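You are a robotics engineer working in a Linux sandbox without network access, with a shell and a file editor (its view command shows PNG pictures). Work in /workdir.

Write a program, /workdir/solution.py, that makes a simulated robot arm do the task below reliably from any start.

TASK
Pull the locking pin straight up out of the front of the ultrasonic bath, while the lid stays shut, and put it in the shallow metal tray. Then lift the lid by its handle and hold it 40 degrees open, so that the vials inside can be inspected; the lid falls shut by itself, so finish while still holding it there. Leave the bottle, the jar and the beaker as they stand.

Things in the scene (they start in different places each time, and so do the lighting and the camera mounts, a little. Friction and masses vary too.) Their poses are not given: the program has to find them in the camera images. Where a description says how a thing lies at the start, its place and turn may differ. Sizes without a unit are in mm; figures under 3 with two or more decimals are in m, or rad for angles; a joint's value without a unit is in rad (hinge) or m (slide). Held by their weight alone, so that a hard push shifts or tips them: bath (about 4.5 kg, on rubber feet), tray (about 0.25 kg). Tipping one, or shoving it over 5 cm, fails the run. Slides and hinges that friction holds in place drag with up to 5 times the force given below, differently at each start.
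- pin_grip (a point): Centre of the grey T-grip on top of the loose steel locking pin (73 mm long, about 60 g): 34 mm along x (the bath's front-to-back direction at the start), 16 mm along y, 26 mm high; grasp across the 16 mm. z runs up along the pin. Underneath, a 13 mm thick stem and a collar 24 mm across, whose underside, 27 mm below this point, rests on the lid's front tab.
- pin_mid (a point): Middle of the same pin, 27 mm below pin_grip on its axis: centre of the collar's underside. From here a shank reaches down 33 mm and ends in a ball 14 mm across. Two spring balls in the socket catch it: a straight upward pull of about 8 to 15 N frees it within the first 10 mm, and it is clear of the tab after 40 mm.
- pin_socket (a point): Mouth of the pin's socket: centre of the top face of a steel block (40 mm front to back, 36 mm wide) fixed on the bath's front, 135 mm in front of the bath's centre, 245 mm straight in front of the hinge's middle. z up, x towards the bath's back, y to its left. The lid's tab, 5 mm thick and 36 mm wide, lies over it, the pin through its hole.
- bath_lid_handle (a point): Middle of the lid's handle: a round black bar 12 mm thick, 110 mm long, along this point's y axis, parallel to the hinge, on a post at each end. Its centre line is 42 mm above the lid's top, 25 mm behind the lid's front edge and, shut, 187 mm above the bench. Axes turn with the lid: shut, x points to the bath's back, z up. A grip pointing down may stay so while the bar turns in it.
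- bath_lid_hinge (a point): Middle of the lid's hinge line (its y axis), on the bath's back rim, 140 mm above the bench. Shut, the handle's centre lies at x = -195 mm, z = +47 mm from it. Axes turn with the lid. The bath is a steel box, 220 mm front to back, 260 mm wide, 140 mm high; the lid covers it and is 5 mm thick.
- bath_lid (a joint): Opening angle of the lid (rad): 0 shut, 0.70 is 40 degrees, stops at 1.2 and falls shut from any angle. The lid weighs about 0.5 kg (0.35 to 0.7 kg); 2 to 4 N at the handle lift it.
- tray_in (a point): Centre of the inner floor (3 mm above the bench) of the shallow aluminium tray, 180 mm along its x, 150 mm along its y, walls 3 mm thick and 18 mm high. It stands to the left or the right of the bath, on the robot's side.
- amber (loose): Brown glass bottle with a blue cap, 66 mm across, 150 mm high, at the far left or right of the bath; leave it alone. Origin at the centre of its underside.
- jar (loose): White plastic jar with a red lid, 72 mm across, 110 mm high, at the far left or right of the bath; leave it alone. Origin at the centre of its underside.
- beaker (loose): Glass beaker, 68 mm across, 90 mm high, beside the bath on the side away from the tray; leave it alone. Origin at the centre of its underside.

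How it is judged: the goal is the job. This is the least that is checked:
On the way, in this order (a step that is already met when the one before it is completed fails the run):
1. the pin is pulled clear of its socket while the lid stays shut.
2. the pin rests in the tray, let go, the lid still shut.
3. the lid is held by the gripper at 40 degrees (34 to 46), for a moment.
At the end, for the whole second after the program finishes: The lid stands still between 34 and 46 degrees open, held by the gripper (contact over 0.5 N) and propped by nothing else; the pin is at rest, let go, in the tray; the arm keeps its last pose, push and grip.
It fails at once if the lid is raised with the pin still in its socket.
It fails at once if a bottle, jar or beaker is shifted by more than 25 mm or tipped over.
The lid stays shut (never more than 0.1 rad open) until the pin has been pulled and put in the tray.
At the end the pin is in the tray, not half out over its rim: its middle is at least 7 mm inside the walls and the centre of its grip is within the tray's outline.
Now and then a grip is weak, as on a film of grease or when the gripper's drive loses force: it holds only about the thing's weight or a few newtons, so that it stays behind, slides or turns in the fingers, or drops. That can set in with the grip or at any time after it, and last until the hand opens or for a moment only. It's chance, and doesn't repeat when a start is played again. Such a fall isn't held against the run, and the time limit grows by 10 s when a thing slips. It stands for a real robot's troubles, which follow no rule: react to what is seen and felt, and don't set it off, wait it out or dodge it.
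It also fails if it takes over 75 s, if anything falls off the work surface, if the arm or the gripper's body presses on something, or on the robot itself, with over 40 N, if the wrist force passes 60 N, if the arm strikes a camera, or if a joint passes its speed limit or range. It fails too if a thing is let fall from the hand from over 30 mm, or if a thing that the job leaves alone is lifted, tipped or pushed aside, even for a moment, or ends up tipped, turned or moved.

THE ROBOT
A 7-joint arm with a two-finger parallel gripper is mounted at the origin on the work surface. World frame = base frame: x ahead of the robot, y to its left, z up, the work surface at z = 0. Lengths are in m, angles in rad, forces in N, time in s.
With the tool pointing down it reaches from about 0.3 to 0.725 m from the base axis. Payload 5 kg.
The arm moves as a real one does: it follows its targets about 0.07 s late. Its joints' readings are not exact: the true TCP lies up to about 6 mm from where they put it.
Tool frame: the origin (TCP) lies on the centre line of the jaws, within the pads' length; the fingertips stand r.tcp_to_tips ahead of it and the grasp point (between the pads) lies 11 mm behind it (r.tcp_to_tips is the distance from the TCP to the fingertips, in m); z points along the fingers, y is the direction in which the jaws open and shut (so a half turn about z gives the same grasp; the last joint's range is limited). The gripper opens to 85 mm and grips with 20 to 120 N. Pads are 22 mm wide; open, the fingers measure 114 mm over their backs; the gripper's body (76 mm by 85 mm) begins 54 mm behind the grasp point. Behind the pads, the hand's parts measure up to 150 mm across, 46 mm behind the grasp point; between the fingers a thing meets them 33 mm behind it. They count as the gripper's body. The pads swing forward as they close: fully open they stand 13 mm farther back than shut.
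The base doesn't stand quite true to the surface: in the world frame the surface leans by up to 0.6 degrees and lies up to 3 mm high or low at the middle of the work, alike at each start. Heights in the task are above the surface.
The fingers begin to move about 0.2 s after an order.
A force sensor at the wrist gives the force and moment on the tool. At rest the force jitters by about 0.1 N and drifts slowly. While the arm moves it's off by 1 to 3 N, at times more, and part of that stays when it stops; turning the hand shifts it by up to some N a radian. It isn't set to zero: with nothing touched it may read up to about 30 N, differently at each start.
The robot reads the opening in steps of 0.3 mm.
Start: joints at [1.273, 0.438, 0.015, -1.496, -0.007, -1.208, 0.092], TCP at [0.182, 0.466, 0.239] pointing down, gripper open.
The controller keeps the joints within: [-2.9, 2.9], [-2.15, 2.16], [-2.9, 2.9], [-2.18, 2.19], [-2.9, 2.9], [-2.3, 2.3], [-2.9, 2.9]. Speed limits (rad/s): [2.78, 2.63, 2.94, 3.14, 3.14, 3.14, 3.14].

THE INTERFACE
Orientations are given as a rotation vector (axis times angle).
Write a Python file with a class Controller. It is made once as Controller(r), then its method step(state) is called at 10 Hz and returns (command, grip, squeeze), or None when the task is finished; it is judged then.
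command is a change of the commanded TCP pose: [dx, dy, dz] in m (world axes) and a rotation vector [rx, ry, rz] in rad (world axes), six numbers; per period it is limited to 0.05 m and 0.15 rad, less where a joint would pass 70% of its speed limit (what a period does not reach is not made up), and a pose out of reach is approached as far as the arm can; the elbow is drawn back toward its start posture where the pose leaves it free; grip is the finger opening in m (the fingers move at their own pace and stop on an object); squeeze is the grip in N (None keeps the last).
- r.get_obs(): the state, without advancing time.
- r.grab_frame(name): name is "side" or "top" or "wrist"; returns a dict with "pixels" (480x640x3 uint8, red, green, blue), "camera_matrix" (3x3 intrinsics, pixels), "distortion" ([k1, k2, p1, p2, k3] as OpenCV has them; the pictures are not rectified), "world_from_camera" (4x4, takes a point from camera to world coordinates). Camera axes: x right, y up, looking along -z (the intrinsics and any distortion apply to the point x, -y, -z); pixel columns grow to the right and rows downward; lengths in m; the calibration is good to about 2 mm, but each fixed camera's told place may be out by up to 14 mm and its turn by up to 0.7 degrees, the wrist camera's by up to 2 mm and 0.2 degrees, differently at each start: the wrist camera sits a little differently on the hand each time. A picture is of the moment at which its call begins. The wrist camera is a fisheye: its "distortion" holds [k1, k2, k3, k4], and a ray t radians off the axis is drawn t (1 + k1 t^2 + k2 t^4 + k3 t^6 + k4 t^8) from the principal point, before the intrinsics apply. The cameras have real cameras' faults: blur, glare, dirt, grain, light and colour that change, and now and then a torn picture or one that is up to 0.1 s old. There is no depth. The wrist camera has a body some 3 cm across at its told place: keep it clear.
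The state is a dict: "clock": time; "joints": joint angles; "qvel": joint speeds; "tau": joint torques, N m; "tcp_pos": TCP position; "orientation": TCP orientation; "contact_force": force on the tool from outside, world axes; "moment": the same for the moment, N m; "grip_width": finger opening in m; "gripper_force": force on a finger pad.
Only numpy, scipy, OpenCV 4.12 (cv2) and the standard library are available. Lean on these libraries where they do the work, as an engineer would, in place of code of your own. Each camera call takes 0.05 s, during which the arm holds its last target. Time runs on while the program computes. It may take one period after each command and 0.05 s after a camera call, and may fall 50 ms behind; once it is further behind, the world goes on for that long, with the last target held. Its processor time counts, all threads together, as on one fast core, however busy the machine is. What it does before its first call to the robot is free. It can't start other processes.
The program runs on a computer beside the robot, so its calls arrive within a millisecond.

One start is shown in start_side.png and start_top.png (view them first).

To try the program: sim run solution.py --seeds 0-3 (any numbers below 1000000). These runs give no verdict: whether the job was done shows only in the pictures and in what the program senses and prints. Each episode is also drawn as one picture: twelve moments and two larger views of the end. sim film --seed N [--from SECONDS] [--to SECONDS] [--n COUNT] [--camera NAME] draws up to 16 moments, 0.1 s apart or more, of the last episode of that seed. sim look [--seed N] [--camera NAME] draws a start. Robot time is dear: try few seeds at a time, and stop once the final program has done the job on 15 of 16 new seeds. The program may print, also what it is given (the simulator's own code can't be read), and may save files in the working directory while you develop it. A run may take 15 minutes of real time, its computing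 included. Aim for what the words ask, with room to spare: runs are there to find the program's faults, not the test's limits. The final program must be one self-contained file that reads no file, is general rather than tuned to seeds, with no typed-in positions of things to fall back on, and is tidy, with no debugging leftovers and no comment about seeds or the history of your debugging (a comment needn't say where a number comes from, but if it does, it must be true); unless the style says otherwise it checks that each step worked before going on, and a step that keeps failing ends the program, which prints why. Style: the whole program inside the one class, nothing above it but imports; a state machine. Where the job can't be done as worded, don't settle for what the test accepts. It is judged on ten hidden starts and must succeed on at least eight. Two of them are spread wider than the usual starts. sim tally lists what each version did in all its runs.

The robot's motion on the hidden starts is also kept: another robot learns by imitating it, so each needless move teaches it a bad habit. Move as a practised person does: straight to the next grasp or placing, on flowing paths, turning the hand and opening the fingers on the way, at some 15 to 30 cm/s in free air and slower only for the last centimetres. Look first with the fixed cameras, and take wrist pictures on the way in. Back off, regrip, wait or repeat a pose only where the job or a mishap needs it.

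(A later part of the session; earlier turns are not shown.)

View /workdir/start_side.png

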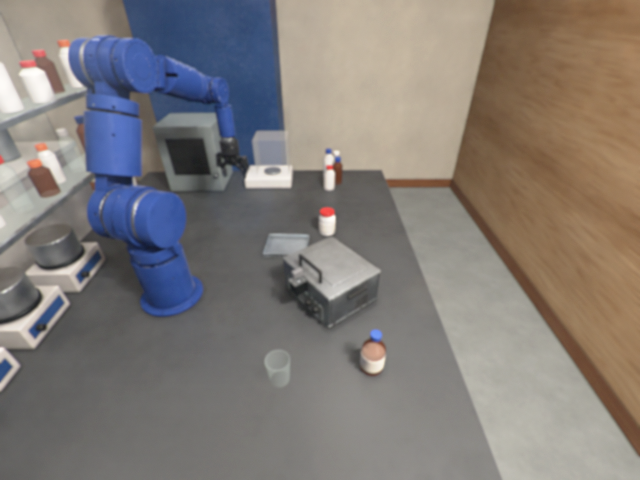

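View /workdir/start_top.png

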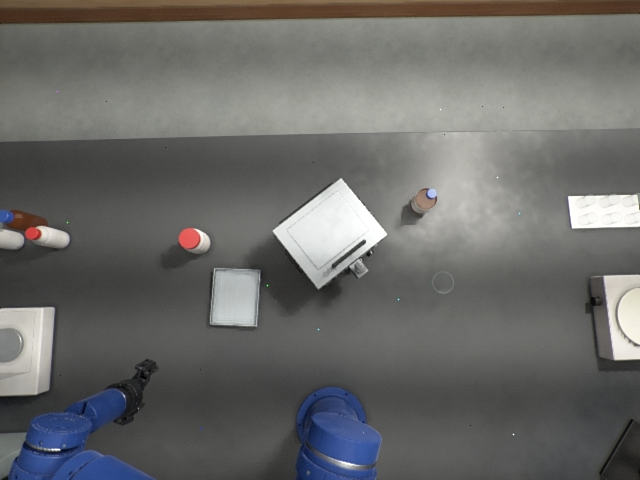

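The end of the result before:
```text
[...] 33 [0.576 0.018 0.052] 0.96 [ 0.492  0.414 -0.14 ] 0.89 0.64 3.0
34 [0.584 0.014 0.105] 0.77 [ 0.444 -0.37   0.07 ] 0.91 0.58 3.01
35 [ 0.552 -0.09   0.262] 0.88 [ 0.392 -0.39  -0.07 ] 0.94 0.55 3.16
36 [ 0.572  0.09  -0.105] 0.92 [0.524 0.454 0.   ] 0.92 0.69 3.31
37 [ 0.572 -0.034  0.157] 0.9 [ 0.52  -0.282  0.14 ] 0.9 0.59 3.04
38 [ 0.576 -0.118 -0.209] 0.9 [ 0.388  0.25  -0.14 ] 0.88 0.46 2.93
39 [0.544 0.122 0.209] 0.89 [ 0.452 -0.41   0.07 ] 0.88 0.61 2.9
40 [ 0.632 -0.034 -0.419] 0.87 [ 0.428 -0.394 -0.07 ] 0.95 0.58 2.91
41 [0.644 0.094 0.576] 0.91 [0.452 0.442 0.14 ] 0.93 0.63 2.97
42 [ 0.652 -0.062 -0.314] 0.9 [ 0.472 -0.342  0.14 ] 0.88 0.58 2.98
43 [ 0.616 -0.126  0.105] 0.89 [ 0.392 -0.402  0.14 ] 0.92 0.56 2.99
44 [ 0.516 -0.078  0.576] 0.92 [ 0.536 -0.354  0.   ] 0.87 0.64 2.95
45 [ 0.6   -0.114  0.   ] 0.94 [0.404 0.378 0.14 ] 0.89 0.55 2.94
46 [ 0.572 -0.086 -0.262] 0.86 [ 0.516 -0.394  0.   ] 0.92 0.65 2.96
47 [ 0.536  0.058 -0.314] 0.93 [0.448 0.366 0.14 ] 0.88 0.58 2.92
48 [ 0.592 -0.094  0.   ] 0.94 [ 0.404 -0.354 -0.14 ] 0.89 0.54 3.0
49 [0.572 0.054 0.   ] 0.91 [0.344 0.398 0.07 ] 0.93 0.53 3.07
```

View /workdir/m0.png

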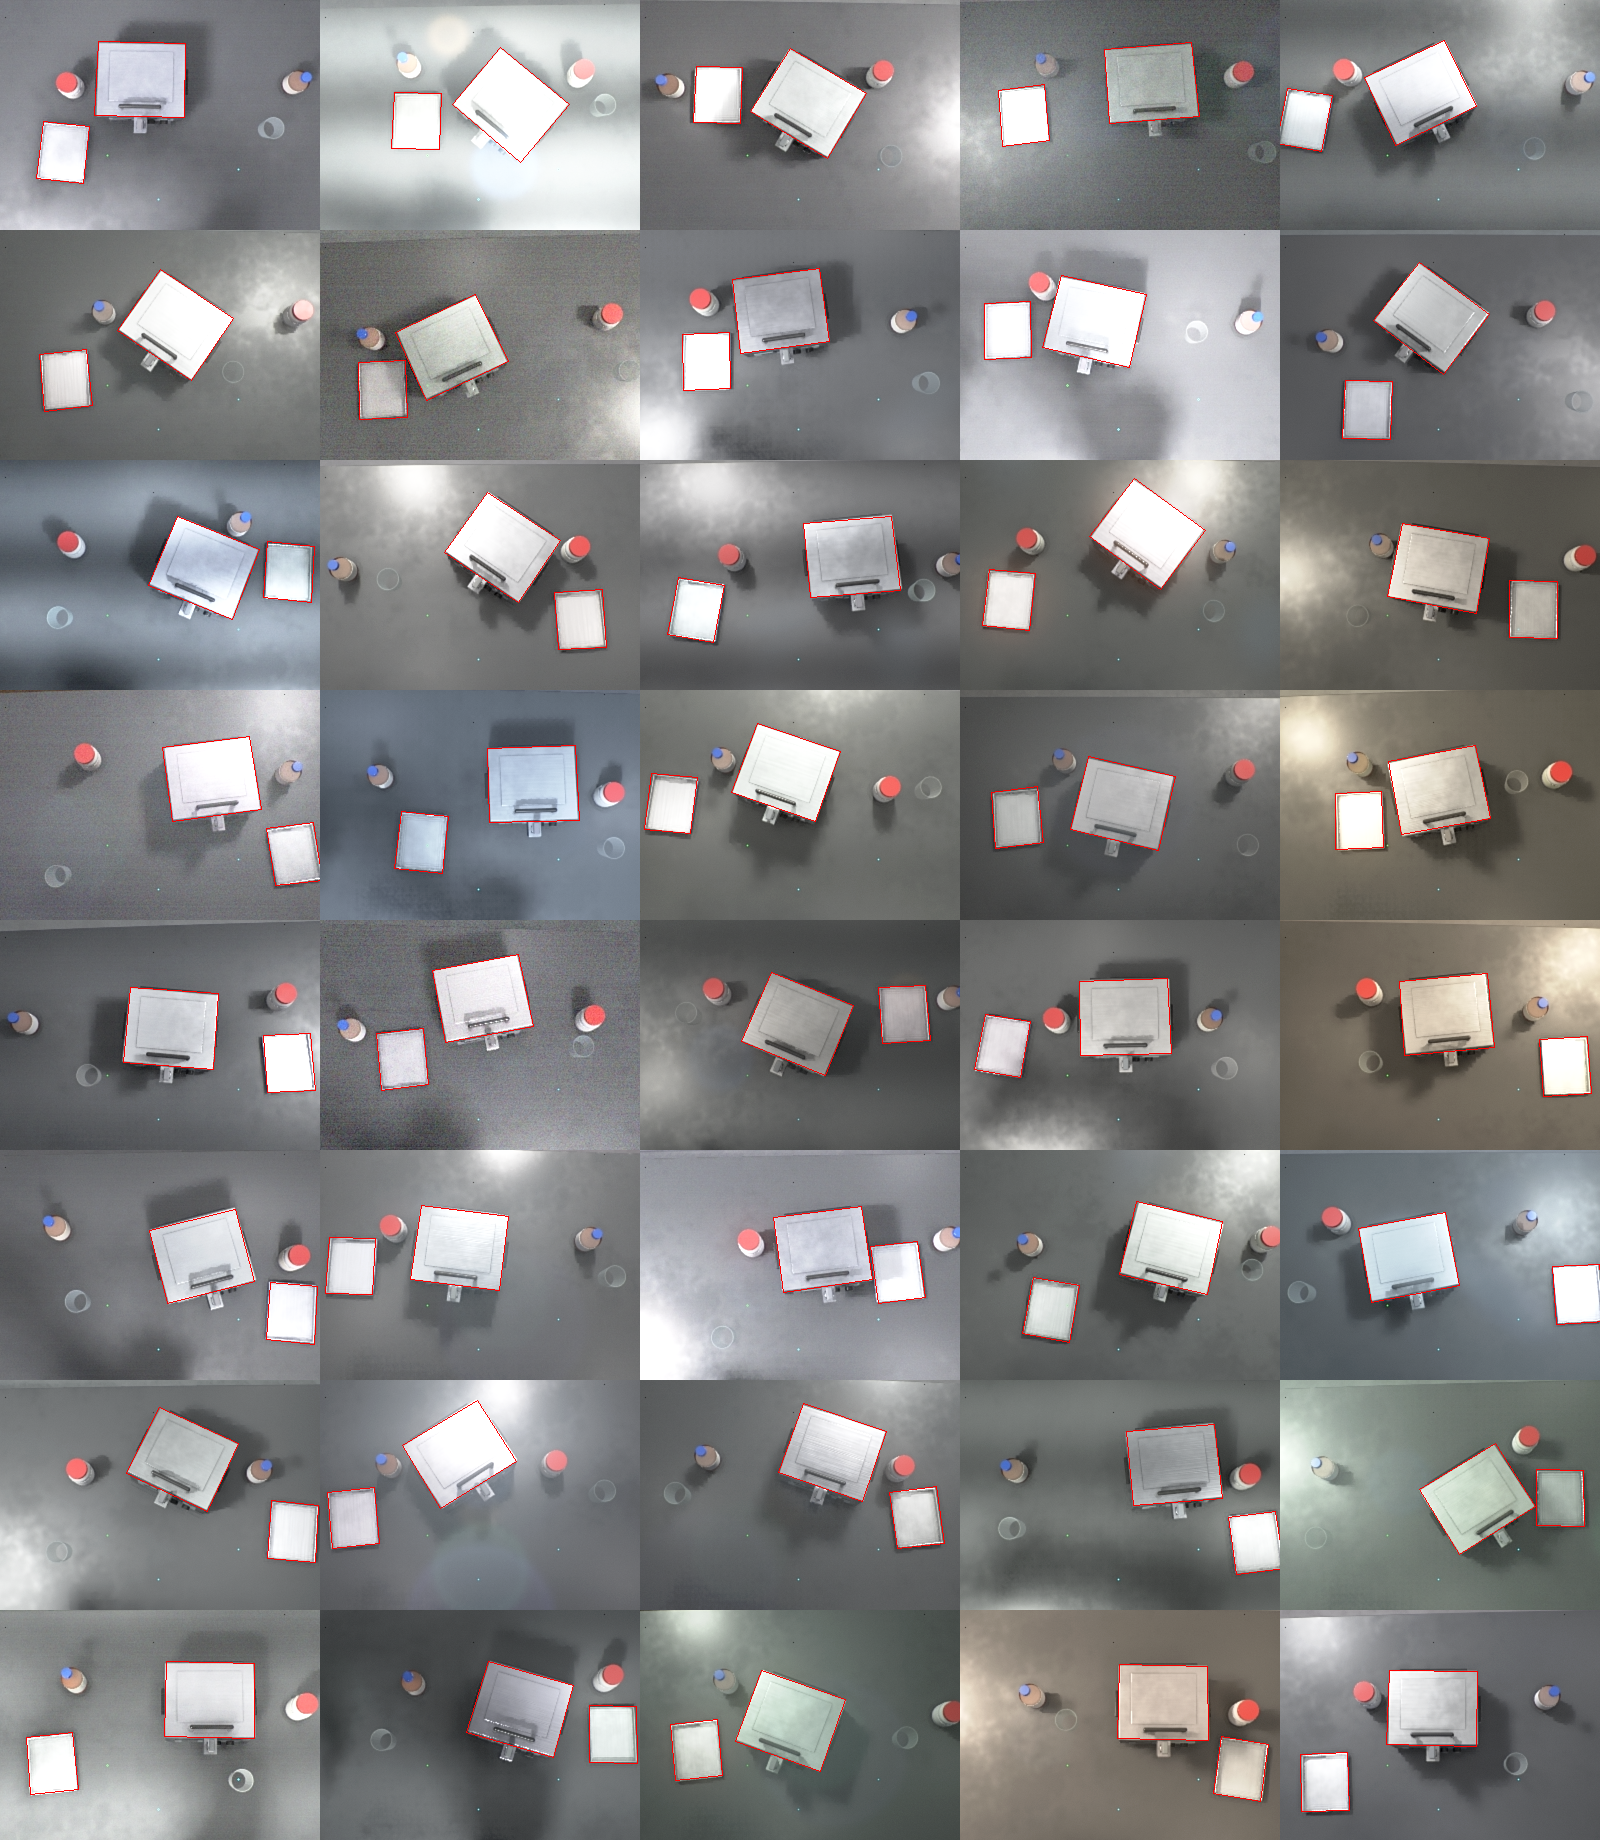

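```bash
cd /workdir; cat vis.py > ex.py; cat >> ex.py <<'E'
import pickle,os
from scipy.spatial.transform import Rotation as R
def rot(yaw,tilt=0): return R.from_euler('ZYX',[yaw,-tilt,np.pi])
class Controller(V):
    def __init__(s,r): s.r=r; s.g=None; s.log=[]; s.fr=[]
    def step(s,st):
        s.st=st
        if s.g is None: s.g=s.run(); s.p=st['tcp_pos'].copy(); s.R=R.from_rotvec(st['orientation'])
        c=next(s.g,None)
        s.log.append((st,s.p.copy(),s.R.as_rotvec()))
        if c is None: pickle.dump((s.log,s.fr,s.b,s.t),open('/workdir/data/ex_%d.pk'%round(s.b[0]*1000),'wb'))
        return c
    def mv(s,p,Q,T,grip=.085,pics=()):
        p0,R0=s.p.copy(),s.R; n=int(T*10); w=(Q*R0.inv()).as_rotvec()
        for i in range(1,n+3):
            u=min(i/n,1); u=u*u*(3-2*u)
            if i in pics: s.pic()
            pn=p0+u*(np.array(p)-p0); Rn=R.from_rotvec(w*u)*R0
            c=np.r_[pn-s.p,(Rn*s.R.inv()).as_rotvec()]; s.p,s.R=pn,Rn
            yield c,grip,40
    def pic(s): o=s.r.get_obs(); s.fr.append((o,s.r.grab_frame('wrist')))
    def run(s):
        f=s.r.grab_frame('top'); s.fr.append((s.st,f))
        b,sb=s.find_rect(f,(.22,.26),.145,np.radians(np.arange(-45,46,3)),lambda x,y:(np.hypot(x,y)>.35)&(np.abs(y)<.45))
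        t,st=s.find_rect(f,(.183,.153),.018,np.radians(np.arange(-12,13,4)),lambda x,y:(np.hypot(x-b[0],y-b[1])>.18)&(np.hypot(x,y)<.8))
        s.b,s.t=b,t; print(b,t)
        e=np.array([np.cos(b[2]),np.sin(b[2])]); pin=b[:2]-.135*e
        yield from s.mv([*pin,.28],rot(b[2]),2.8,.05,(18,21,24,26))
        s.pic()
        yield from s.mv([*pin,.215],rot(b[2]),1,.05,(3,5,7)); s.pic()
        yield from s.mv([*pin,.28],rot(b[2]),.6,.0)
        a=np.arctan2(t[1],t[0])
        yield from s.mv([*t[:2],.26],rot(a,.85),2.5,.0); s.pic()
        yield from s.mv([*(b[:2]-.085*e),.26],rot(b[2]+np.pi/2*np.sign(t[1])),2.5,.05); s.pic()
E
sim run ex.py --seeds 0-2
```

```text
seed 0: ran (12.75 s, 0.45 s of it while the program computed)
  peaks (forces smoothed over 0.04 s; joint_speed as a share of its limit): {'wrist_N': 1.97, 'joint_speed': 0.34}
  printed:
    [ 0.628      -0.106      -0.26179939] [ 0.516      -0.39       -0.13962634]
seed 1: ran (13.18 s, 0.88 s of it while the program computed)
  peaks (forces smoothed over 0.04 s; joint_speed as a share of its limit): {'wrist_N': 5.96, 'joint_speed': 0.75}
  printed:
    [0.624     0.058     0.4712389] [0.348 0.362 0.   ]
seed 2: ran (13.18 s, 0.88 s of it while the program computed)
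  peaks (forces smoothed over 0.04 s; joint_speed as a share of its limit): {'wrist_N': 1.61, 'joint_speed': 0.37}
  printed:
    [ 0.612       0.03       -0.31415927] [ 0.572      -0.234      -0.13962634]
seed 0 drawn, picture: /workdir/pics/film_7_0.png
seed 1 drawn, picture: /workdir/pics/film_7_1.png
seed 2 drawn, picture: /workdir/pics/film_7_2.png
3 run
```

```bash
cd /workdir; cat > t2.py <<'E'
import pickle,glob,cv2,numpy as np
from scipy.spatial.transform import Rotation as R
np.set_printoptions(precision=4,suppress=True,linewidth=200)
rows=[]
for f in sorted(glob.glob('data/ex_*')):
    log,fr,b,t=pickle.load(open(f,'rb'))
    rows.append(np.hstack([fr[i][1]['pixels'][:,:,::-1] for i in (2,5,9)]))
    print(f)
    for st,p,rv in log[::(1 if '624' in f else 12)]:
        print(round(st['clock'],2),st['tcp_pos'],((p-st['tcp_pos'])*1000).round(1),st['joints'].round(2),st['contact_force'].round(1),round(st['grip_width'],4),round(st['gripper_force'],1))
    for o,x in fr[1:]:
        T=x['world_from_camera'];Q=R.from_rotvec(o['orientation']).as_matrix(); print(o['clock'],Q.T@(T[:3,3]-o['tcp_pos']))
cv2.imwrite('m0.png',np.vstack(rows))
E
python3 t2.py
```

View /workdir/m0.png

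View /workdir/pics/film_7_1.png

```text
data/ex_612.pk
0.0 [0.1819 0.4653 0.2388] [ 1.1 -1.5  0.2] [ 1.27  0.44  0.02 -1.5  -0.01 -1.21  0.09] [-0.2 -2.  -8.1] 0.0854 0.0
2.13 [0.2918 0.3237 0.2546] [ 24.9 -34.1   2.6] [ 1.08  0.34 -0.18 -1.62  0.06 -1.18  0.23] [-0.4 -1.1 -8.8] 0.0499 0.0
3.48 [0.4618 0.0952 0.2789] [ 12.1 -10.9  -0.2] [ 0.51  0.44 -0.32 -1.43  0.14 -1.29  0.4 ] [-1.5 -1.8 -8.2] 0.0499 0.0
4.88 [0.4849 0.0721 0.2481] [ -1.2  -0.4 -19.1] [ 0.37  0.47 -0.21 -1.46  0.1  -1.22  0.47] [ 0.4 -3.  -7. ] 0.0499 0.0
6.18 [0.4845 0.0721 0.2772] [-0.9 -0.4  2.8] [ 0.32  0.42 -0.13 -1.42  0.05 -1.3   0.51] [-0.7 -1.4 -7.4] 0.0 0.0
7.38 [ 0.5121 -0.0202  0.2742] [  7.8 -33.5  -2.4] [ 0.28  0.31 -0.2  -1.66 -0.07 -0.94  0.46] [-1.8 -1.9 -8.1] 0.0 0.0
8.58 [ 0.5653 -0.2187  0.2677] [ 5.1 -9.7 -7.4] [ 0.06  0.35 -0.35 -2.02 -0.11  0.01  0.27] [-0.3 -3.3 -9.5] 0.0 0.0
9.83 [ 0.5656 -0.1858  0.2588] [-3.5 22.   1.2] [ 0.44  0.54 -0.7  -1.85  0.22 -0.18  0.38] [ 0.2 -3.  -9.1] 0.0499 0.0
11.03 [0.5392 0.0056 0.26  ] [-3.7 20.5  0. ] [ 0.55  0.73 -0.71 -1.24  0.33 -1.22  1.54] [-1.1 -1.6 -7.7] 0.0499 0.0
2.6333 [ 0.0626 -0.0267 -0.1312]
2.9833 [ 0.0598 -0.0241 -0.1322]
3.3333 [ 0.0699 -0.0071 -0.1337]
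3.5833 [ 0.0699 -0.0071 -0.1337]
4.1333 [ 0.0699 -0.0071 -0.1337]
4.3833 [ 0.071  -0.0083 -0.1355]
4.6333 [ 0.0699 -0.0071 -0.1337]
4.8833 [ 0.0699 -0.0071 -0.1337]
5.5333 [ 0.0697 -0.007  -0.1342]
9.0833 [ 0.0699 -0.0071 -0.1337]
11.8333 [ 0.0699 -0.0071 -0.1337]
data/ex_624.pk
0.0 [0.1819 0.4653 0.2388] [ 1.2 -1.8  0.2] [ 1.27  0.44  0.02 -1.5  -0.01 -1.21  0.09] [ 0.8 -5.3 -2.4] 0.0854 0.0
1.03 [0.1819 0.4653 0.2388] [ 4.7 -6.8  0.6] [ 1.27  0.44  0.02 -1.5  -0.01 -1.21  0.09] [ 0.8 -5.4 -2.5] 0.0854 0.0
1.13 [0.1823 0.4651 0.2389] [ 10.  -14.7   1.2] [ 1.27  0.44  0.02 -1.5  -0.01 -1.21  0.09] [-0.  -4.5 -2.6] 0.0854 0.0
1.23 [0.1855 0.4592 0.239 ] [ 14.3 -19.8   2.1] [ 1.27  0.43  0.01 -1.51 -0.   -1.21  0.08] [-0.1 -4.3 -2.5] 0.0733 0.0
1.33 [0.1932 0.448  0.2398] [ 15.9 -22.1   2.4] [ 1.25  0.42 -0.   -1.53  0.   -1.2   0.08] [ 1.7 -4.9 -1.8] 0.0589 0.0
1.43 [0.2031 0.4347 0.2419] [ 16.8 -24.7   1.7] [ 1.24  0.4  -0.02 -1.55  0.01 -1.19  0.07] [ 3.6 -3.6 -4.3] 0.0499 0.0
1.53 [0.2135 0.4202 0.2438] [ 18.7 -28.1   1.4] [ 1.22  0.38 -0.04 -1.57  0.01 -1.19  0.05] [-0.1 -4.4 -2. ] 0.0499 0.0
1.63 [0.2247 0.4036 0.2452] [ 21.  -31.2   1.7] [ 1.2   0.37 -0.05 -1.59  0.02 -1.18  0.03] [-0.4 -3.7 -3.8] 0.0499 0.0
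1.73 [0.2374 0.3849 0.2467] [ 22.9 -33.7   2.2] [ 1.17  0.35 -0.07 -1.61  0.03 -1.18  0.01] [ 0.3 -4.5 -3.5] 0.0499 0.0
1.83 [0.2515 0.3645 0.2484] [ 24.3 -35.7   2.4] [ 1.14  0.33 -0.1  -1.64  0.03 -1.17 -0.01] [ 0.9 -4.3  0.2] 0.0499 0.0
1.93 [0.2663 0.3427 0.2505] [ 25.6 -37.5   2.4] [ 1.1   0.32 -0.12 -1.65  0.04 -1.17 -0.04] [ 2.6 -4.1 -2.9] 0.0499 0.0
2.03 [0.2819 0.3199 0.2526] [ 26.7 -39.    2.4] [ 1.06  0.31 -0.14 -1.67  0.05 -1.17 -0.07] [ 0.3 -4.4 -2.5] 0.0499 0.0
2.13 [0.2985 0.2964 0.2548] [ 27.1 -40.4   2.4] [ 1.01  0.3  -0.16 -1.67  0.05 -1.17 -0.1 ] [-1.5 -2.8 -2.9] 0.0499 0.0
2.23 [0.3161 0.2727 0.2571] [ 26.7 -41.7   2.3] [ 0.96  0.29 -0.19 -1.68  0.06 -1.17 -0.14] [ 3.7 -4.3 -3.6] 0.0499 0.0
2.33 [0.3336 0.2478 0.2585] [ 26.4 -41.8   3.1] [ 0.91  0.29 -0.21 -1.68  0.06 -1.17 -0.17] [ 0.7 -5.3 -1.8] 0.0499 0.0
2.43 [0.3488 0.2209 0.2602] [ 28.2 -39.8   3.6] [ 0.85  0.29 -0.22 -1.67  0.07 -1.18 -0.21] [-0.8 -7.7 -2.9] 0.0499 0.0
2.53 [0.3662 0.196  0.2647] [ 27.6 -39.1   1.3] [ 0.78  0.29 -0.24 -1.66  0.08 -1.19 -0.25] [-0.2 -3.5 -1.6] 0.0499 0.0
2.63 [0.3835 0.1715 0.268 ] [ 26.4 -38.1   0. ] [ 0.72  0.3  -0.25 -1.64  0.08 -1.2  -0.29] [ 1.2 -5.2 -1.3] 0.0499 0.0
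2.78 [0.4009 0.1445 0.2692] [ 24.5 -33.7   0.8] [ 0.65  0.32 -0.26 -1.61  0.09 -1.21 -0.33] [-0.4 -4.3 -0.5] 0.0499 0.0
2.88 [0.4143 0.1265 0.2713] [ 25.7 -36.9   0.5] [ 0.59  0.33 -0.26 -1.59  0.09 -1.22 -0.36] [-0.6 -3.7 -2. ] 0.0499 0.0
2.98 [0.4306 0.1031 0.2738] [ 22.8 -33.2  -0.2] [ 0.53  0.35 -0.27 -1.55  0.1  -1.23 -0.39] [-0.6 -5.6 -2.8] 0.0499 0.0
3.13 [0.4454 0.0779 0.2746] [ 20.3 -25.9   0.5] [ 0.46  0.38 -0.27 -1.52  0.1  -1.25 -0.41] [-1.6 -4.7 -2.1] 0.0499 0.0
3.23 [0.4566 0.0607 0.2773] [ 20.  -24.5  -0.8] [ 0.41  0.39 -0.27 -1.49  0.11 -1.26 -0.43] [ 1.2 -4.2 -4.3] 0.0499 0.0
3.33 [0.4693 0.0403 0.2798] [ 16.5 -17.6  -2.1] [ 0.36  0.41 -0.26 -1.45  0.11 -1.28 -0.45] [-0.4 -5.9 -3.9] 0.0499 0.0
3.48 [0.4794 0.024  0.2795] [ 14.  -12.3  -0.8] [ 0.31  0.44 -0.25 -1.42  0.11 -1.29 -0.46] [ 0.1 -4.9 -3.2] 0.0499 0.0
3.58 [0.4871 0.0163 0.2807] [ 11.9 -12.8  -1.3] [ 0.28  0.45 -0.24 -1.39  0.11 -1.31 -0.46] [-0.2 -5.7 -4. ] 0.0499 0.0
3.73 [0.495  0.0061 0.2807] [ 7.5 -7.6 -0.9] [ 0.24  0.46 -0.23 -1.37  0.11 -1.32 -0.47] [ 0.2 -5.1 -3. ] 0.0499 0.0
3.83 [0.4993 0.0018 0.2808] [ 4.4 -5.1 -0.8] [ 0.23  0.47 -0.22 -1.35  0.1  -1.33 -0.47] [ 0.2 -5.3 -2.9] 0.0499 0.0
3.93 [ 0.5035 -0.002   0.2807] [ 0.2 -1.3 -0.7] [ 0.21  0.48 -0.2  -1.34  0.1  -1.33 -0.47] [-0.3 -5.5 -3.5] 0.0499 0.0
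4.03 [ 0.5043 -0.0033  0.28  ] [-0.6 -0.  -0. ] [ 0.2   0.48 -0.19 -1.34  0.09 -1.33 -0.47] [ 0.1 -5.5 -2.7] 0.0499 0.0
4.13 [ 0.5051 -0.0027  0.2796] [-1.4 -0.6 -1.4] [ 0.2   0.48 -0.19 -1.34  0.09 -1.33 -0.46] [ 0.4 -5.2 -2.6] 0.0499 0.0
4.28 [ 0.5052 -0.0019  0.2786] [-1.5 -1.4 -5.4] [ 0.19  0.48 -0.18 -1.34  0.08 -1.33 -0.46] [ 0.7 -5.2 -2.7] 0.0499 0.0
4.38 [ 0.5022 -0.0027  0.2761] [  1.5  -0.6 -10.1] [ 0.19  0.48 -0.17 -1.35  0.08 -1.33 -0.46] [-0.1 -5.2 -1.6] 0.0499 0.0
4.53 [ 0.5028 -0.0026  0.2707] [  0.9  -0.6 -13.6] [ 0.18  0.48 -0.16 -1.37  0.08 -1.31 -0.45] [ 0.9 -5.2 -1.9] 0.0499 0.0
4.63 [ 0.504  -0.003   0.2652] [ -0.3  -0.2 -17.7] [ 0.18  0.48 -0.16 -1.38  0.08 -1.29 -0.45] [ 2.1 -5.3 -2.2] 0.0499 0.0
4.78 [ 0.5037 -0.0028  0.2573] [  0.   -0.5 -19.4] [ 0.18  0.48 -0.15 -1.4   0.07 -1.26 -0.45] [ 0.3 -5.8 -2. ] 0.0499 0.0
4.88 [ 0.505  -0.003   0.2485] [ -1.3  -0.3 -19.5] [ 0.18  0.48 -0.15 -1.42  0.07 -1.23 -0.45] [ 0.6 -5.9 -2. ] 0.0499 0.0
5.03 [ 0.5032 -0.0028  0.2348] [  0.5  -0.5 -13. ] [ 0.17  0.49 -0.14 -1.44  0.07 -1.21 -0.45] [-0.2 -5.8 -1.8] 0.0499 0.0
5.13 [ 0.5044 -0.0031  0.2273] [ -0.6  -0.2 -10.5] [ 0.17  0.5  -0.14 -1.46  0.07 -1.19 -0.45] [ 1.1 -5.3 -2.1] 0.0499 0.0
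5.23 [ 0.5033 -0.003   0.22  ] [ 0.4 -0.3 -5. ] [ 0.17  0.51 -0.13 -1.47  0.07 -1.17 -0.45] [ 0.6 -4.4 -3.1] 0.0499 0.0
5.33 [ 0.5032 -0.0029  0.2158] [ 0.6 -0.3 -0.8] [ 0.16  0.51 -0.13 -1.48  0.07 -1.16 -0.45] [-0.2 -5.5 -2.9] 0.0499 0.0
5.43 [ 0.5036 -0.003   0.2147] [ 0.1 -0.3  0.3] [ 0.16  0.51 -0.12 -1.48  0.07 -1.16 -0.44] [ 0.6 -5.6 -2.6] 0.0499 0.0
5.53 [ 0.5038 -0.0031  0.2141] [-0.1 -0.2  5.7] [ 0.16  0.51 -0.12 -1.48  0.06 -1.16 -0.44] [ 0.6 -5.5 -2. ] 0.0499 0.0
5.68 [ 0.5038 -0.0031  0.2136] [-0.1 -0.2 18.3] [ 0.15  0.51 -0.11 -1.48  0.06 -1.16 -0.44] [ 0.2 -5.4 -3.1] 0.0499 0.0
5.78 [ 0.501  -0.0036  0.2177] [ 2.7  0.3 29.8] [ 0.15  0.5  -0.11 -1.48  0.06 -1.17 -0.44] [ 0.  -4.9 -4.6] 0.0499 0.0
5.88 [ 0.5015 -0.0033  0.2326] [ 2.2  0.  30.6] [ 0.15  0.49 -0.1  -1.46  0.05 -1.21 -0.43] [ 0.1 -5.4 -3.4] 0.0367 0.0
5.98 [ 0.5034 -0.0031  0.2507] [ 0.3 -0.2 24.5] [ 0.14  0.47 -0.09 -1.43  0.04 -1.25 -0.43] [-1.6 -6.7 -2.9] 0.0217 0.0
6.08 [ 0.5041 -0.003   0.2663] [-0.4 -0.3 13.7] [ 0.14  0.45 -0.09 -1.4   0.04 -1.29 -0.42] [ 1.7 -6.2 -1.6] 0.0068 0.0
6.18 [ 0.5047 -0.003   0.2767] [-0.9 -0.3  3.3] [ 0.13  0.44 -0.08 -1.38  0.04 -1.31 -0.42] [ 0.5 -5.2 -1.4] 0.0 0.0
6.28 [ 0.5045 -0.0029  0.2802] [-0.8 -0.3 -0.2] [ 0.13  0.44 -0.07 -1.38  0.03 -1.32 -0.42] [ 0.4 -5.4 -2.2] 0.0 0.0
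6.38 [ 0.5045 -0.003   0.2801] [-1.5  1.4 -0.2] [ 0.12  0.44 -0.07 -1.38  0.03 -1.32 -0.42] [ 0.  -5.3 -2.8] 0.0 0.0
6.48 [ 0.5048 -0.0025  0.2803] [-3.9  5.8 -0.6] [ 0.12  0.44 -0.07 -1.38  0.03 -1.32 -0.42] [ 0.6 -5.6 -3. ] 0.0 0.0
6.58 [ 0.5023 -0.0013  0.2806] [-4.8 12.5 -1.4] [ 0.12  0.43 -0.06 -1.38  0.03 -1.32 -0.41] [-0.2 -5.3 -2. ] 0.0 0.0
6.68 [0.4998 0.0012 0.2798] [-6.8 20.6 -1.1] [ 0.13  0.42 -0.06 -1.41  0.03 -1.3  -0.41] [-0.4 -7.3 -2.6] 0.0 0.0
6.78 [0.4954 0.0104 0.2793] [-7.9 24.3 -1.4] [ 0.14  0.39 -0.06 -1.45  0.04 -1.27 -0.41] [-1.1 -5.1 -3.3] 0.0 0.0
6.88 [0.4908 0.0224 0.2792] [-9.7 27.3 -2.1] [ 0.15  0.36 -0.06 -1.49  0.06 -1.23 -0.41] [ 1.2 -5.6 -2.9] 0.0 0.0
6.98 [0.4851 0.0365 0.2785] [-11.2  30.1  -2.4] [ 0.17  0.33 -0.06 -1.53  0.07 -1.19 -0.41] [-0.  -6.1 -2.8] 0.0 0.0
7.08 [0.4785 0.0523 0.2776] [-12.4  32.6  -2.4] [ 0.2   0.3  -0.06 -1.59  0.09 -1.14 -0.41] [ 0.3 -5.2 -1.7] 0.0 0.0
7.18 [0.4711 0.0698 0.2767] [-13.4  34.9  -2.6] [ 0.23  0.26 -0.06 -1.64  0.11 -1.09 -0.41] [-1.  -4.9 -3.7] 0.0 0.0
7.28 [0.4632 0.0884 0.2758] [-14.3  36.9  -2.8] [ 0.26  0.22 -0.06 -1.7   0.13 -1.02 -0.41] [ 0.8 -8.1 -3.5] 0.0 0.0
7.38 [0.4549 0.108  0.2748] [-15.   38.7  -3. ] [ 0.29  0.18 -0.06 -1.76  0.15 -0.96 -0.4 ] [-1.1 -6.3 -2.2] 0.0 0.0
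7.48 [0.4461 0.1291 0.2737] [-15.6  39.3  -3.1] [ 0.33  0.14 -0.06 -1.83  0.17 -0.89 -0.4 ] [ 0.8 -6.3 -1.8] 0.0 0.0
7.58 [0.4371 0.1508 0.2727] [-15.9  39.5  -3.3] [ 0.37  0.1  -0.05 -1.89  0.19 -0.81 -0.39] [-0.6 -5.7 -2.4] 0.0 0.0
7.68 [0.428  0.1727 0.2716] [-16.1  39.4  -3.4] [ 0.42  0.07 -0.05 -1.95  0.2  -0.74 -0.38] [ 0.1 -8.5 -1.9] 0.0 0.0
7.78 [0.4189 0.1946 0.2705] [-16.   38.8  -3.5] [ 0.46  0.04 -0.04 -2.01  0.22 -0.65 -0.36] [-0.4 -7.7 -1.1] 0.0 0.0
7.88 [0.4098 0.2164 0.2695] [-15.8  37.6  -3.6] [ 0.51  0.01 -0.03 -2.07  0.22 -0.57 -0.34] [ 0.5 -4.7 -3.5] 0.0 0.0
7.98 [0.4008 0.2381 0.2686] [-15.2  35.6  -3.8] [ 0.56 -0.01 -0.02 -2.12  0.23 -0.48 -0.3 ] [-0.6 -5.5 -1.1] 0.0 0.0
8.08 [0.391  0.2626 0.2684] [-13.2  29.5  -4.6] [ 0.65 -0.02 -0.03 -2.17  0.21 -0.38 -0.26] [-0.9 -4.9 -3.4] 0.0 0.0
8.18 [0.383  0.2857 0.2731] [-12.4  23.3 -10.2] [ 0.82 -0.   -0.14 -2.18  0.19 -0.3  -0.2 ] [ 0.7 -4.  -2.5] 0.0 0.0
8.28 [0.3773 0.2968 0.2719] [-13.1  27.3  -9.8] [ 1.03  0.04 -0.3  -2.18  0.19 -0.22 -0.17] [-0.8 -5.2 -2.3] 0.0 0.0
8.38 [0.3708 0.309  0.2685] [-12.1  27.9  -7.2] [ 1.22  0.09 -0.44 -2.18  0.22 -0.15 -0.16] [-0.2 -6.7 -1.5] 0.0 0.0
8.48 [0.3625 0.3245 0.2657] [-8.3 23.  -4.9] [ 1.36  0.13 -0.53 -2.18  0.29 -0.09 -0.19] [ 0.8 -4.8 -4.6] 0.0 0.0
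8.58 [0.3553 0.3388 0.2638] [-4.5 16.6 -3.4] [ 1.42  0.16 -0.56 -2.18  0.39 -0.04 -0.26] [ 0.3 -4.3 -3.8] 0.0 0.0
8.68 [0.3523 0.3472 0.2632] [-3.6 13.1 -3.1] [ 1.44  0.17 -0.56 -2.18  0.48 -0.01 -0.34] [ 0.2 -5.4 -3.8] 0.0 0.0
8.78 [0.3508 0.3525 0.2636] [-2.8  9.5 -3.6] [ 1.44  0.17 -0.54 -2.18  0.56  0.01 -0.41] [ 0.9 -5.9 -3.5] 0.0 0.0
8.88 [0.3482 0.3576 0.2626] [-0.2  4.4 -2.6] [ 1.43  0.17 -0.52 -2.18  0.61  0.02 -0.46] [-0.1 -5.9 -3.2] 0.0 0.0
8.98 [0.348  0.3589 0.2622] [-0.   3.1 -2.2] [ 1.42  0.17 -0.51 -2.18  0.63  0.03 -0.48] [ 0.  -5.4 -3.2] 0.0 0.0
9.08 [0.3488 0.3585 0.2624] [ 0.1  1.9 -2.4] [ 1.42  0.17 -0.51 -2.18  0.63  0.03 -0.49] [ 0.4 -5.8 -3.1] 0.0 0.0
9.23 [0.3507 0.3567 0.2624] [ 0.9 -0.9 -2.4] [ 1.41  0.17 -0.51 -2.18  0.63  0.03 -0.5 ] [ 0.4 -5.3 -2.2] 0.0 0.0
9.33 [0.3549 0.3513 0.2599] [ 1.1 -2.9  0.1] [ 1.38  0.17 -0.5  -2.18  0.63  0.02 -0.53] [ 0.1 -6.  -2.8] 0.0 0.0
9.43 [0.3566 0.3459 0.2566] [ 5.1 -7.4  3.4] [ 1.28  0.15 -0.44 -2.18  0.65 -0.02 -0.6 ] [-0.1 -5.1 -3. ] 0.0133 0.0
9.53 [0.3603 0.3389 0.2565] [  8.5 -12.5   3.5] [ 1.14  0.11 -0.34 -2.18  0.66 -0.08 -0.7 ] [-0.9 -5.1 -3.5] 0.0282 0.0
9.63 [0.3643 0.3284 0.256 ] [ 12.8 -16.1   4. ] [ 0.96  0.08 -0.23 -2.18  0.69 -0.16 -0.82] [-0.5 -5.1 -2.4] 0.0431 0.0
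9.73 [0.3711 0.314  0.2555] [ 15.2 -17.6   4.5] [ 0.84  0.06 -0.19 -2.16  0.71 -0.26 -0.94] [ 1.1 -5.5 -3.6] 0.0499 0.0
9.83 [0.3815 0.2997 0.2593] [ 14.9 -20.5   0.7] [ 0.76  0.07 -0.2  -2.11  0.72 -0.36 -1.05] [ 1.4 -6.  -1.8] 0.0499 0.0
9.93 [0.3904 0.2854 0.2606] [ 16.8 -24.7  -0.6] [ 0.71  0.09 -0.22 -2.06  0.71 -0.46 -1.14] [ 1.2 -5.1 -3.4] 0.0499 0.0
10.03 [0.4001 0.2685 0.26  ] [ 18.4 -27.1   0. ] [ 0.65  0.12 -0.23 -2.    0.68 -0.56 -1.22] [ 1.2 -6.1 -3.2] 0.0499 0.0
10.13 [0.4112 0.2503 0.2597] [ 19.  -28.9   0.3] [ 0.59  0.15 -0.24 -1.94  0.65 -0.66 -1.3 ] [ 1.9 -5.8 -2.2] 0.0499 0.0
10.23 [0.4232 0.2303 0.2596] [ 18.9 -29.4   0.4] [ 0.53  0.19 -0.24 -1.88  0.61 -0.75 -1.36] [ 1.3 -5.5  0.5] 0.0499 0.0
10.33 [0.4362 0.2069 0.2597] [ 17.9 -26.4   0.3] [ 0.47  0.23 -0.24 -1.81  0.56 -0.84 -1.43] [ 2.8 -7.4 -2.8] 0.0499 0.0
10.43 [0.4486 0.1851 0.2597] [ 17.5 -25.1   0.3] [ 0.42  0.26 -0.23 -1.74  0.51 -0.91 -1.49] [ 0.9 -5.8 -0.7] 0.0499 0.0
10.53 [0.4604 0.1654 0.2597] [ 17.3 -25.4   0.3] [ 0.37  0.3  -0.21 -1.68  0.46 -0.98 -1.54] [ 1.2 -6.6 -3.4] 0.0499 0.0
10.63 [0.4722 0.1457 0.2595] [ 16.9 -25.1   0.5] [ 0.33  0.34 -0.19 -1.62  0.41 -1.05 -1.6 ] [ 2.  -6.  -4.4] 0.0499 0.0
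10.73 [0.4838 0.1261 0.2594] [ 16.1 -23.9   0.6] [ 0.29  0.37 -0.17 -1.56  0.35 -1.1  -1.65] [ 0.  -5.6 -3.3] 0.0499 0.0
10.83 [0.4949 0.1071 0.2593] [ 15.  -22.2   0.7] [ 0.26  0.4  -0.15 -1.5   0.3  -1.15 -1.69] [-1.3 -2.6 -1.5] 0.0499 0.0
10.93 [0.5054 0.0893 0.2592] [ 13.8 -20.2   0.8] [ 0.23  0.43 -0.14 -1.45  0.25 -1.19 -1.74] [ 1.7 -4.2 -0.6] 0.0499 0.0
11.03 [0.5152 0.0728 0.2591] [ 12.2 -17.7   0.9] [ 0.21  0.46 -0.12 -1.4   0.2  -1.22 -1.78] [-0.1 -6.2 -0.8] 0.0499 0.0
11.13 [0.5241 0.0577 0.2589] [ 10.5 -14.8   1.1] [ 0.19  0.48 -0.1  -1.37  0.16 -1.25 -1.82] [ 1.1 -4.4 -2.6] 0.0499 0.0
11.23 [0.5319 0.0444 0.2588] [  8.4 -11.4   1.2] [ 0.17  0.5  -0.09 -1.33  0.12 -1.27 -1.86] [ 1.3 -3.7 -1.7] 0.0499 0.0
11.33 [0.5385 0.0332 0.2586] [ 6.2 -7.5  1.4] [ 0.16  0.52 -0.07 -1.31  0.08 -1.29 -1.89] [ 1.  -2.9 -2.3] 0.0499 0.0
11.43 [0.5434 0.0239 0.2587] [ 3.9 -2.9  1.3] [ 0.15  0.53 -0.06 -1.29  0.05 -1.3  -1.91] [ 0.3 -5.8 -3.5] 0.0499 0.0
11.53 [0.5478 0.0176 0.2592] [0.5 1.8 0.8] [ 0.14  0.54 -0.05 -1.27  0.03 -1.31 -1.93] [ 1.4 -5.9 -2.4] 0.0499 0.0
11.63 [0.5503 0.0146 0.2594] [-2.   4.8  0.6] [ 0.14  0.55 -0.05 -1.26  0.02 -1.32 -1.93] [ 0.8 -5.  -2.4] 0.0499 0.0
11.73 [0.5508 0.0137 0.2593] [-2.5  5.8  0.7] [ 0.13  0.55 -0.04 -1.26  0.01 -1.32 -1.94] [ 1.2 -5.  -2.7] 0.0499 0.0
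11.83 [0.5511 0.0137 0.2591] [-2.8  5.8  0.9] [ 0.13  0.55 -0.04 -1.26  0.01 -1.32 -1.94] [ 1.1 -4.7 -2.2] 0.0499 0.0
2.6333 [ 0.0712 -0.0178 -0.1328]
2.9833 [ 0.0699 -0.0071 -0.1337]
3.3333 [ 0.0699 -0.0071 -0.1337]
3.5833 [ 0.0688 -0.0115 -0.1331]
4.1333 [ 0.0699 -0.0071 -0.1337]
4.3833 [ 0.0699 -0.0071 -0.1337]
4.6333 [ 0.0699 -0.0071 -0.1337]
4.8833 [ 0.0699 -0.0071 -0.1337]
5.5333 [ 0.0698 -0.0072 -0.1341]
9.0833 [ 0.0699 -0.0071 -0.1336]
11.8333 [ 0.0699 -0.0071 -0.1337]
data/ex_628.pk
0.0 [0.1819 0.4653 0.2388] [ 1.2 -2.   0.2] [ 1.27  0.44  0.02 -1.5  -0.01 -1.21  0.09] [ 2.9  5.6 -9.4] 0.0854 0.0
1.7 [0.2961 0.2718 0.2549] [ 26.8 -46.    2.3] [ 1.03  0.27 -0.23 -1.71  0.07 -1.16  0.12] [ 3.5  5.8 -9.7] 0.0499 0.0
3.05 [ 0.4727 -0.0402  0.28  ] [ 14.8 -13.7  -1.3] [ 0.24  0.46 -0.36 -1.41  0.16 -1.29  0.05] [ 3.   4.1 -8.9] 0.0499 0.0
4.45 [ 0.4989 -0.071   0.2485] [ -1.3  -0.1 -19.4] [ 0.08  0.5  -0.22 -1.4   0.11 -1.24  0.12] [ 4.6  5.  -9.8] 0.0499 0.0
5.75 [ 0.4985 -0.0709  0.2774] [-0.9 -0.2  2.6] [ 0.03  0.45 -0.13 -1.37  0.06 -1.31  0.16] [ 4.3  3.6 -8.4] 0.0 0.0
6.95 [ 0.5052 -0.1671  0.2742] [ -0.  -34.8  -2.4] [-0.04  0.35 -0.2  -1.6  -0.01 -0.94  0.16] [ 3.5  4.4 -8.2] 0.0 0.0
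8.15 [ 0.5136 -0.3726  0.2681] [  2.  -11.6  -7.7] [-0.29  0.38 -0.27 -1.92  0.07 -0.05  0.05] [ 2.3  3.4 -8.8] 0.0 0.0
9.4 [ 0.5214 -0.3393  0.2588] [ 1.9 23.3  1.2] [ 0.08  0.55 -0.62 -1.77  0.25 -0.22  0.27] [ 1.8  3.4 -6.9] 0.0499 0.0
10.6 [ 0.5417 -0.1373  0.2602] [ 1.1 21.4 -0.2] [ 0.23  0.72 -0.61 -1.21  0.28 -1.22  1.31] [ 3.8  2.4 -9. ] 0.0499 0.0
2.2 [ 0.0699 -0.0071 -0.1337]
2.55 [ 0.0652 -0.0181 -0.1329]
2.9 [ 0.0699 -0.0071 -0.1337]
3.15 [ 0.0699 -0.0071 -0.1337]
3.7 [ 0.0699 -0.0071 -0.1337]
3.95 [ 0.0699 -0.0071 -0.1337]
4.2 [ 0.0699 -0.0071 -0.1336]
4.45 [ 0.0699 -0.0071 -0.1337]
5.1 [ 0.0699 -0.0071 -0.1337]
8.65 [ 0.0706 -0.0071 -0.1341]
11.4 [ 0.0699 -0.0071 -0.1336]
```

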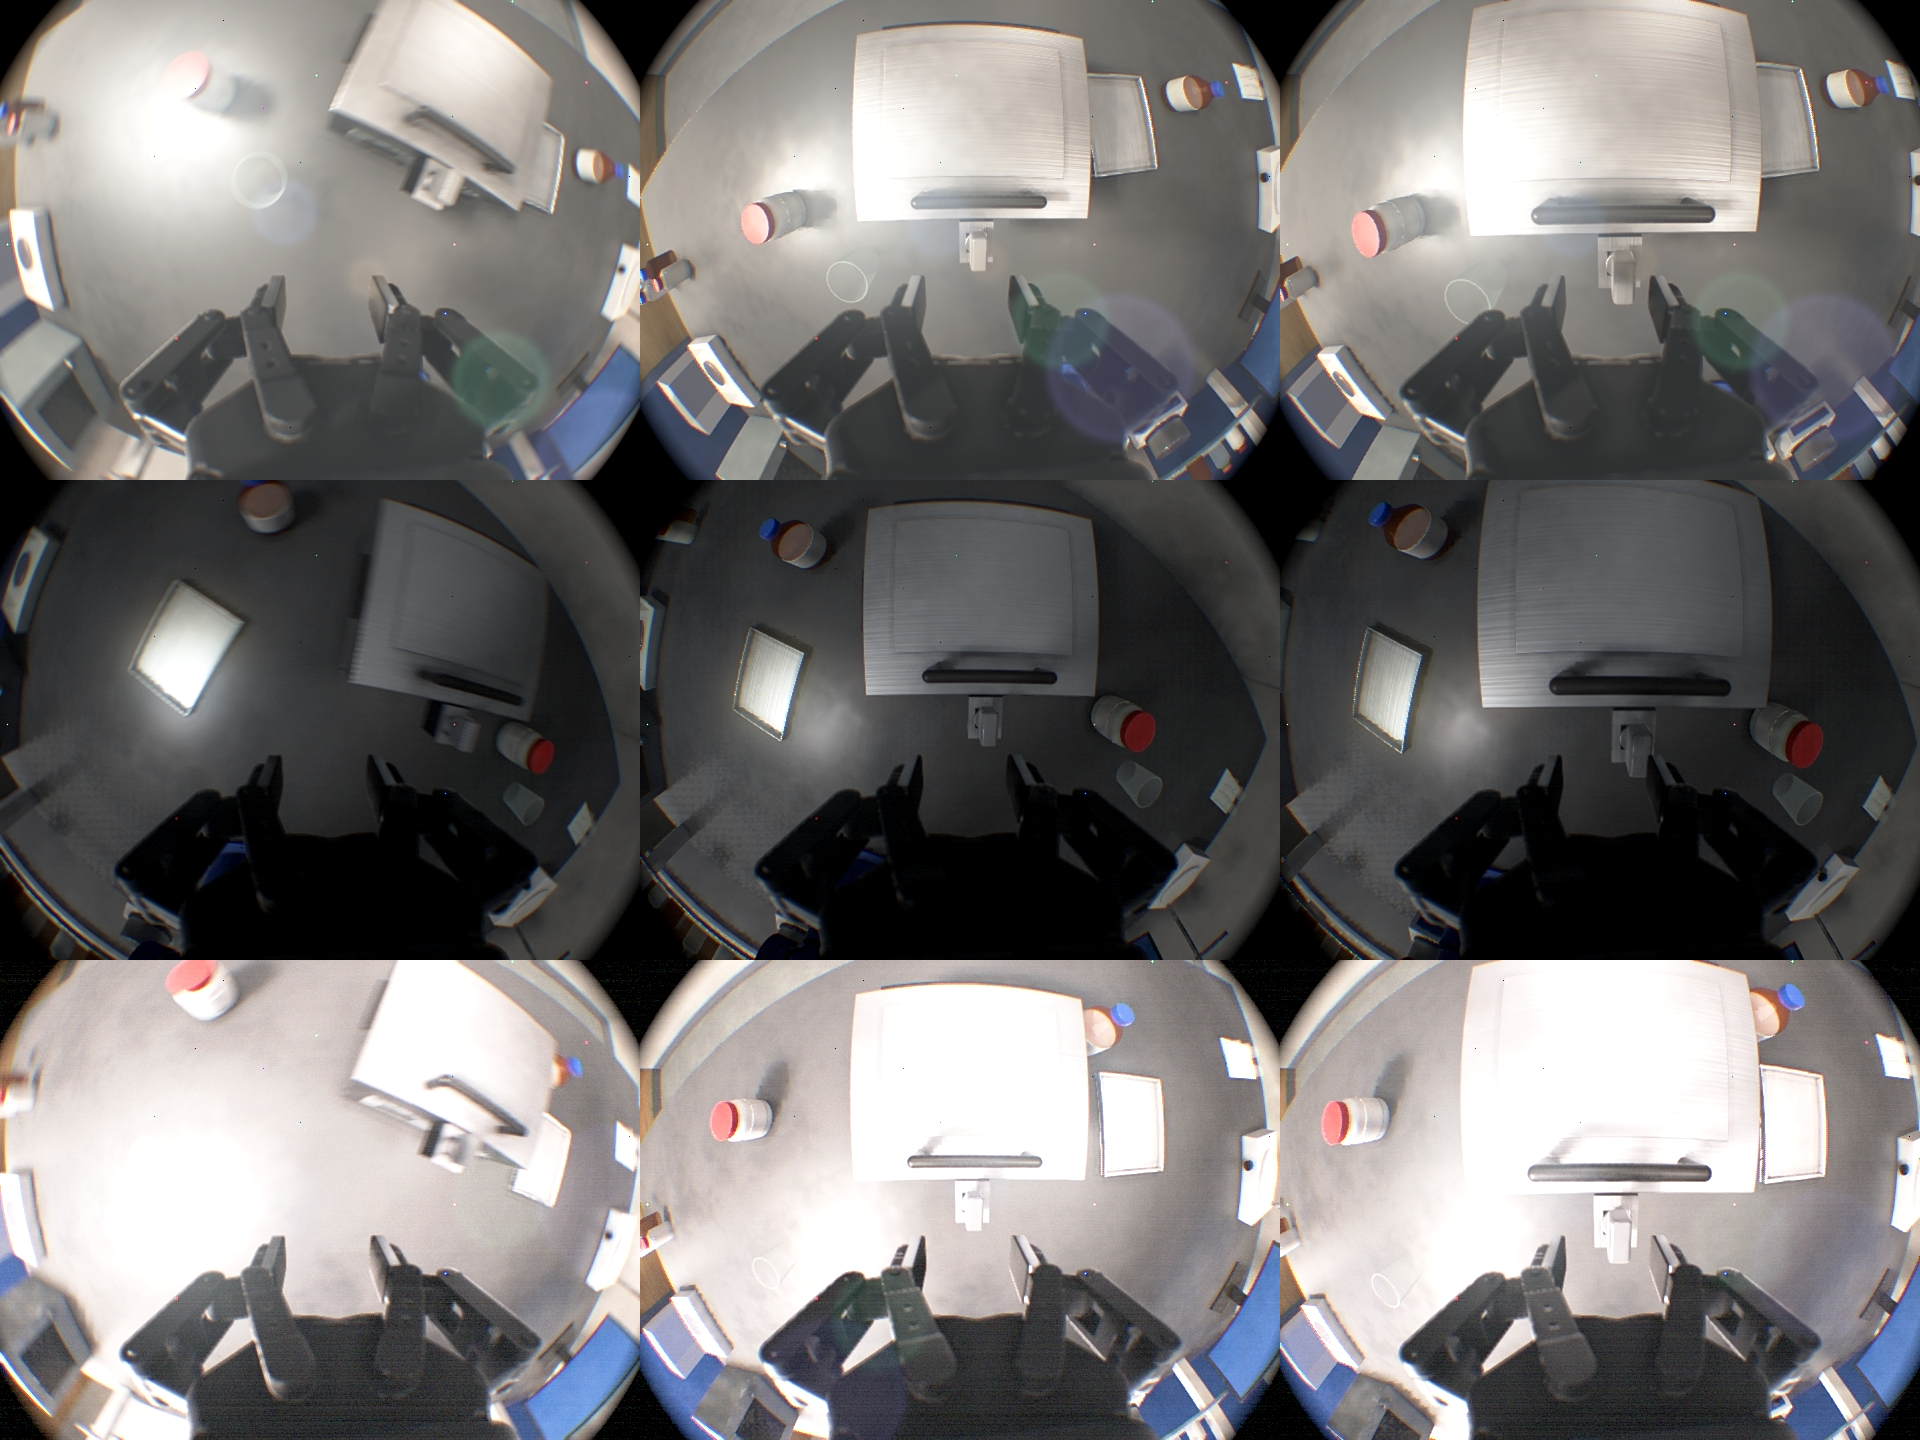

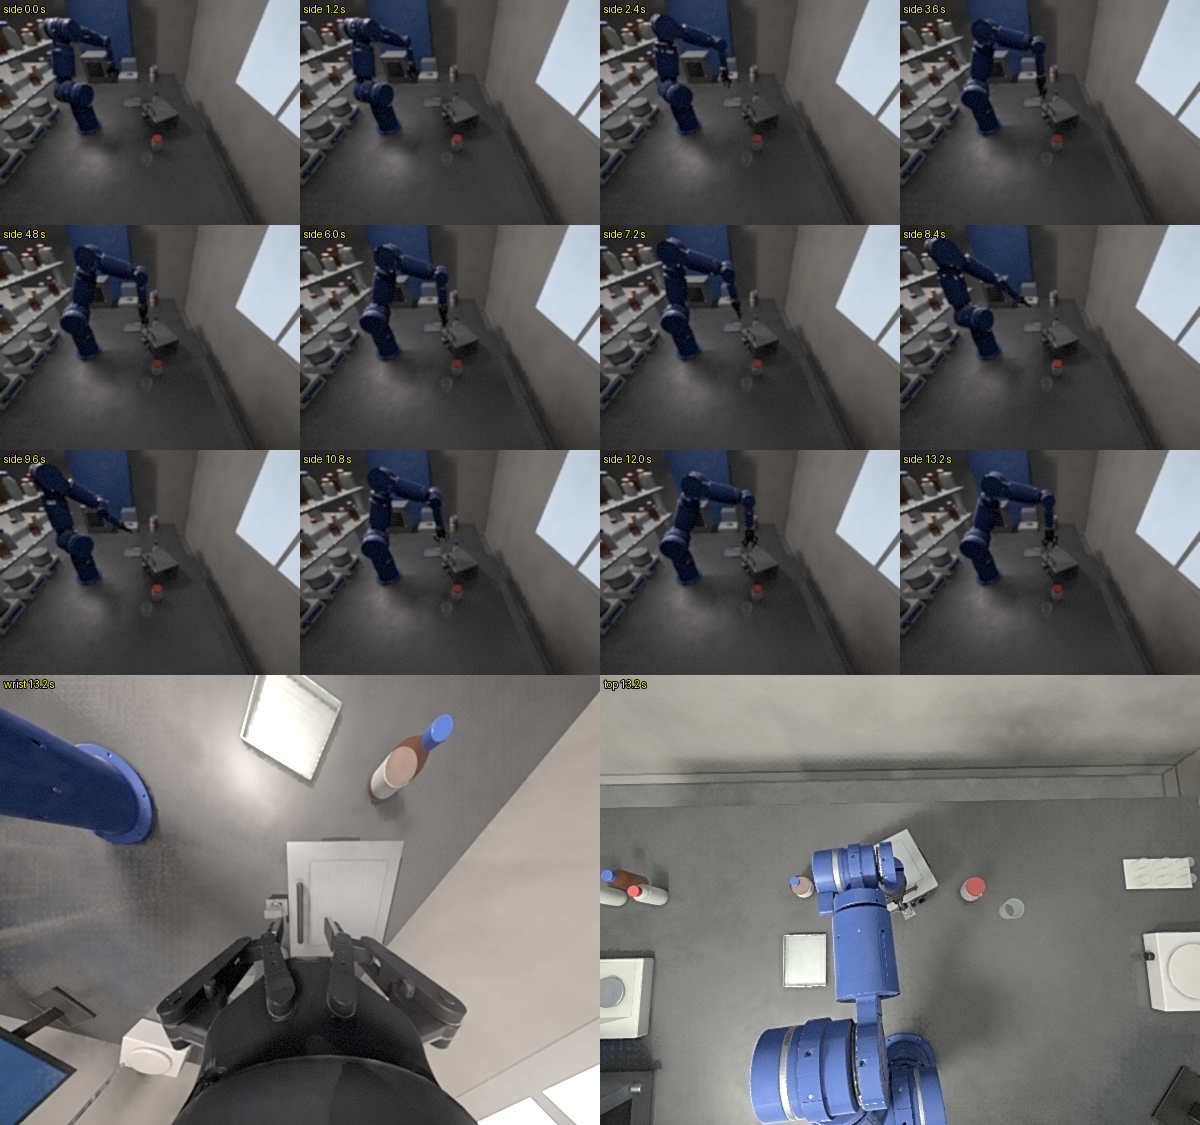

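```bash
cd /workdir; cat > kin.py <<'E'
import pickle,glob,numpy as np
from scipy.spatial.transform import Rotation as R
import itertools
np.set_printoptions(precision=4,suppress=True,linewidth=200)
S=[st for f in glob.glob('data/ex_*') for st,_,_ in pickle.load(open(f,'rb'))[0]]
Q=np.array([s['joints'] for s in S]);P=np.array([s['tcp_pos'] for s in S]);O=R.from_rotvec([s['orientation'] for s in S])
def chain(sg):
    r=R.identity(len(Q));L=[]
    for i in range(7):
        r=r*R.from_euler('zy'[i%2],sg[i]*Q[:,i]);L.append(r)
    return L
best=min(itertools.product((1,-1),repeat=7),key=lambda sg:(lambda d:(d*d[0].inv()).magnitude().max())(chain(sg)[-1].inv()*O))
L=chain(best);print(best,(L[-1].inv()*O).as_rotvec()[::100])
A=np.concatenate([np.tile(np.eye(3),(len(Q),1,1))]+[L[i].as_matrix() for i in (1,3,5)],2).reshape(-1,12)
x=np.linalg.lstsq(A,P.ravel(),rcond=None)[0];print(x.reshape(-1,3),np.abs(A@x-P.ravel()).max())
E
python3 kin.py
```

```text
(1, 1, 1, -1, 1, -1, 1) [[-0.     -0.      3.1411]
 [-0.      0.      3.1411]
 [ 0.      0.      3.1411]
 [ 0.      0.      3.1411]]
[[-0.     -0.      0.331 ]
 [-0.      0.0998  0.4201]
 [-0.     -0.0827  0.3407]
 [-0.     -0.0598  0.3508]] 6.661338147750939e-16
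```

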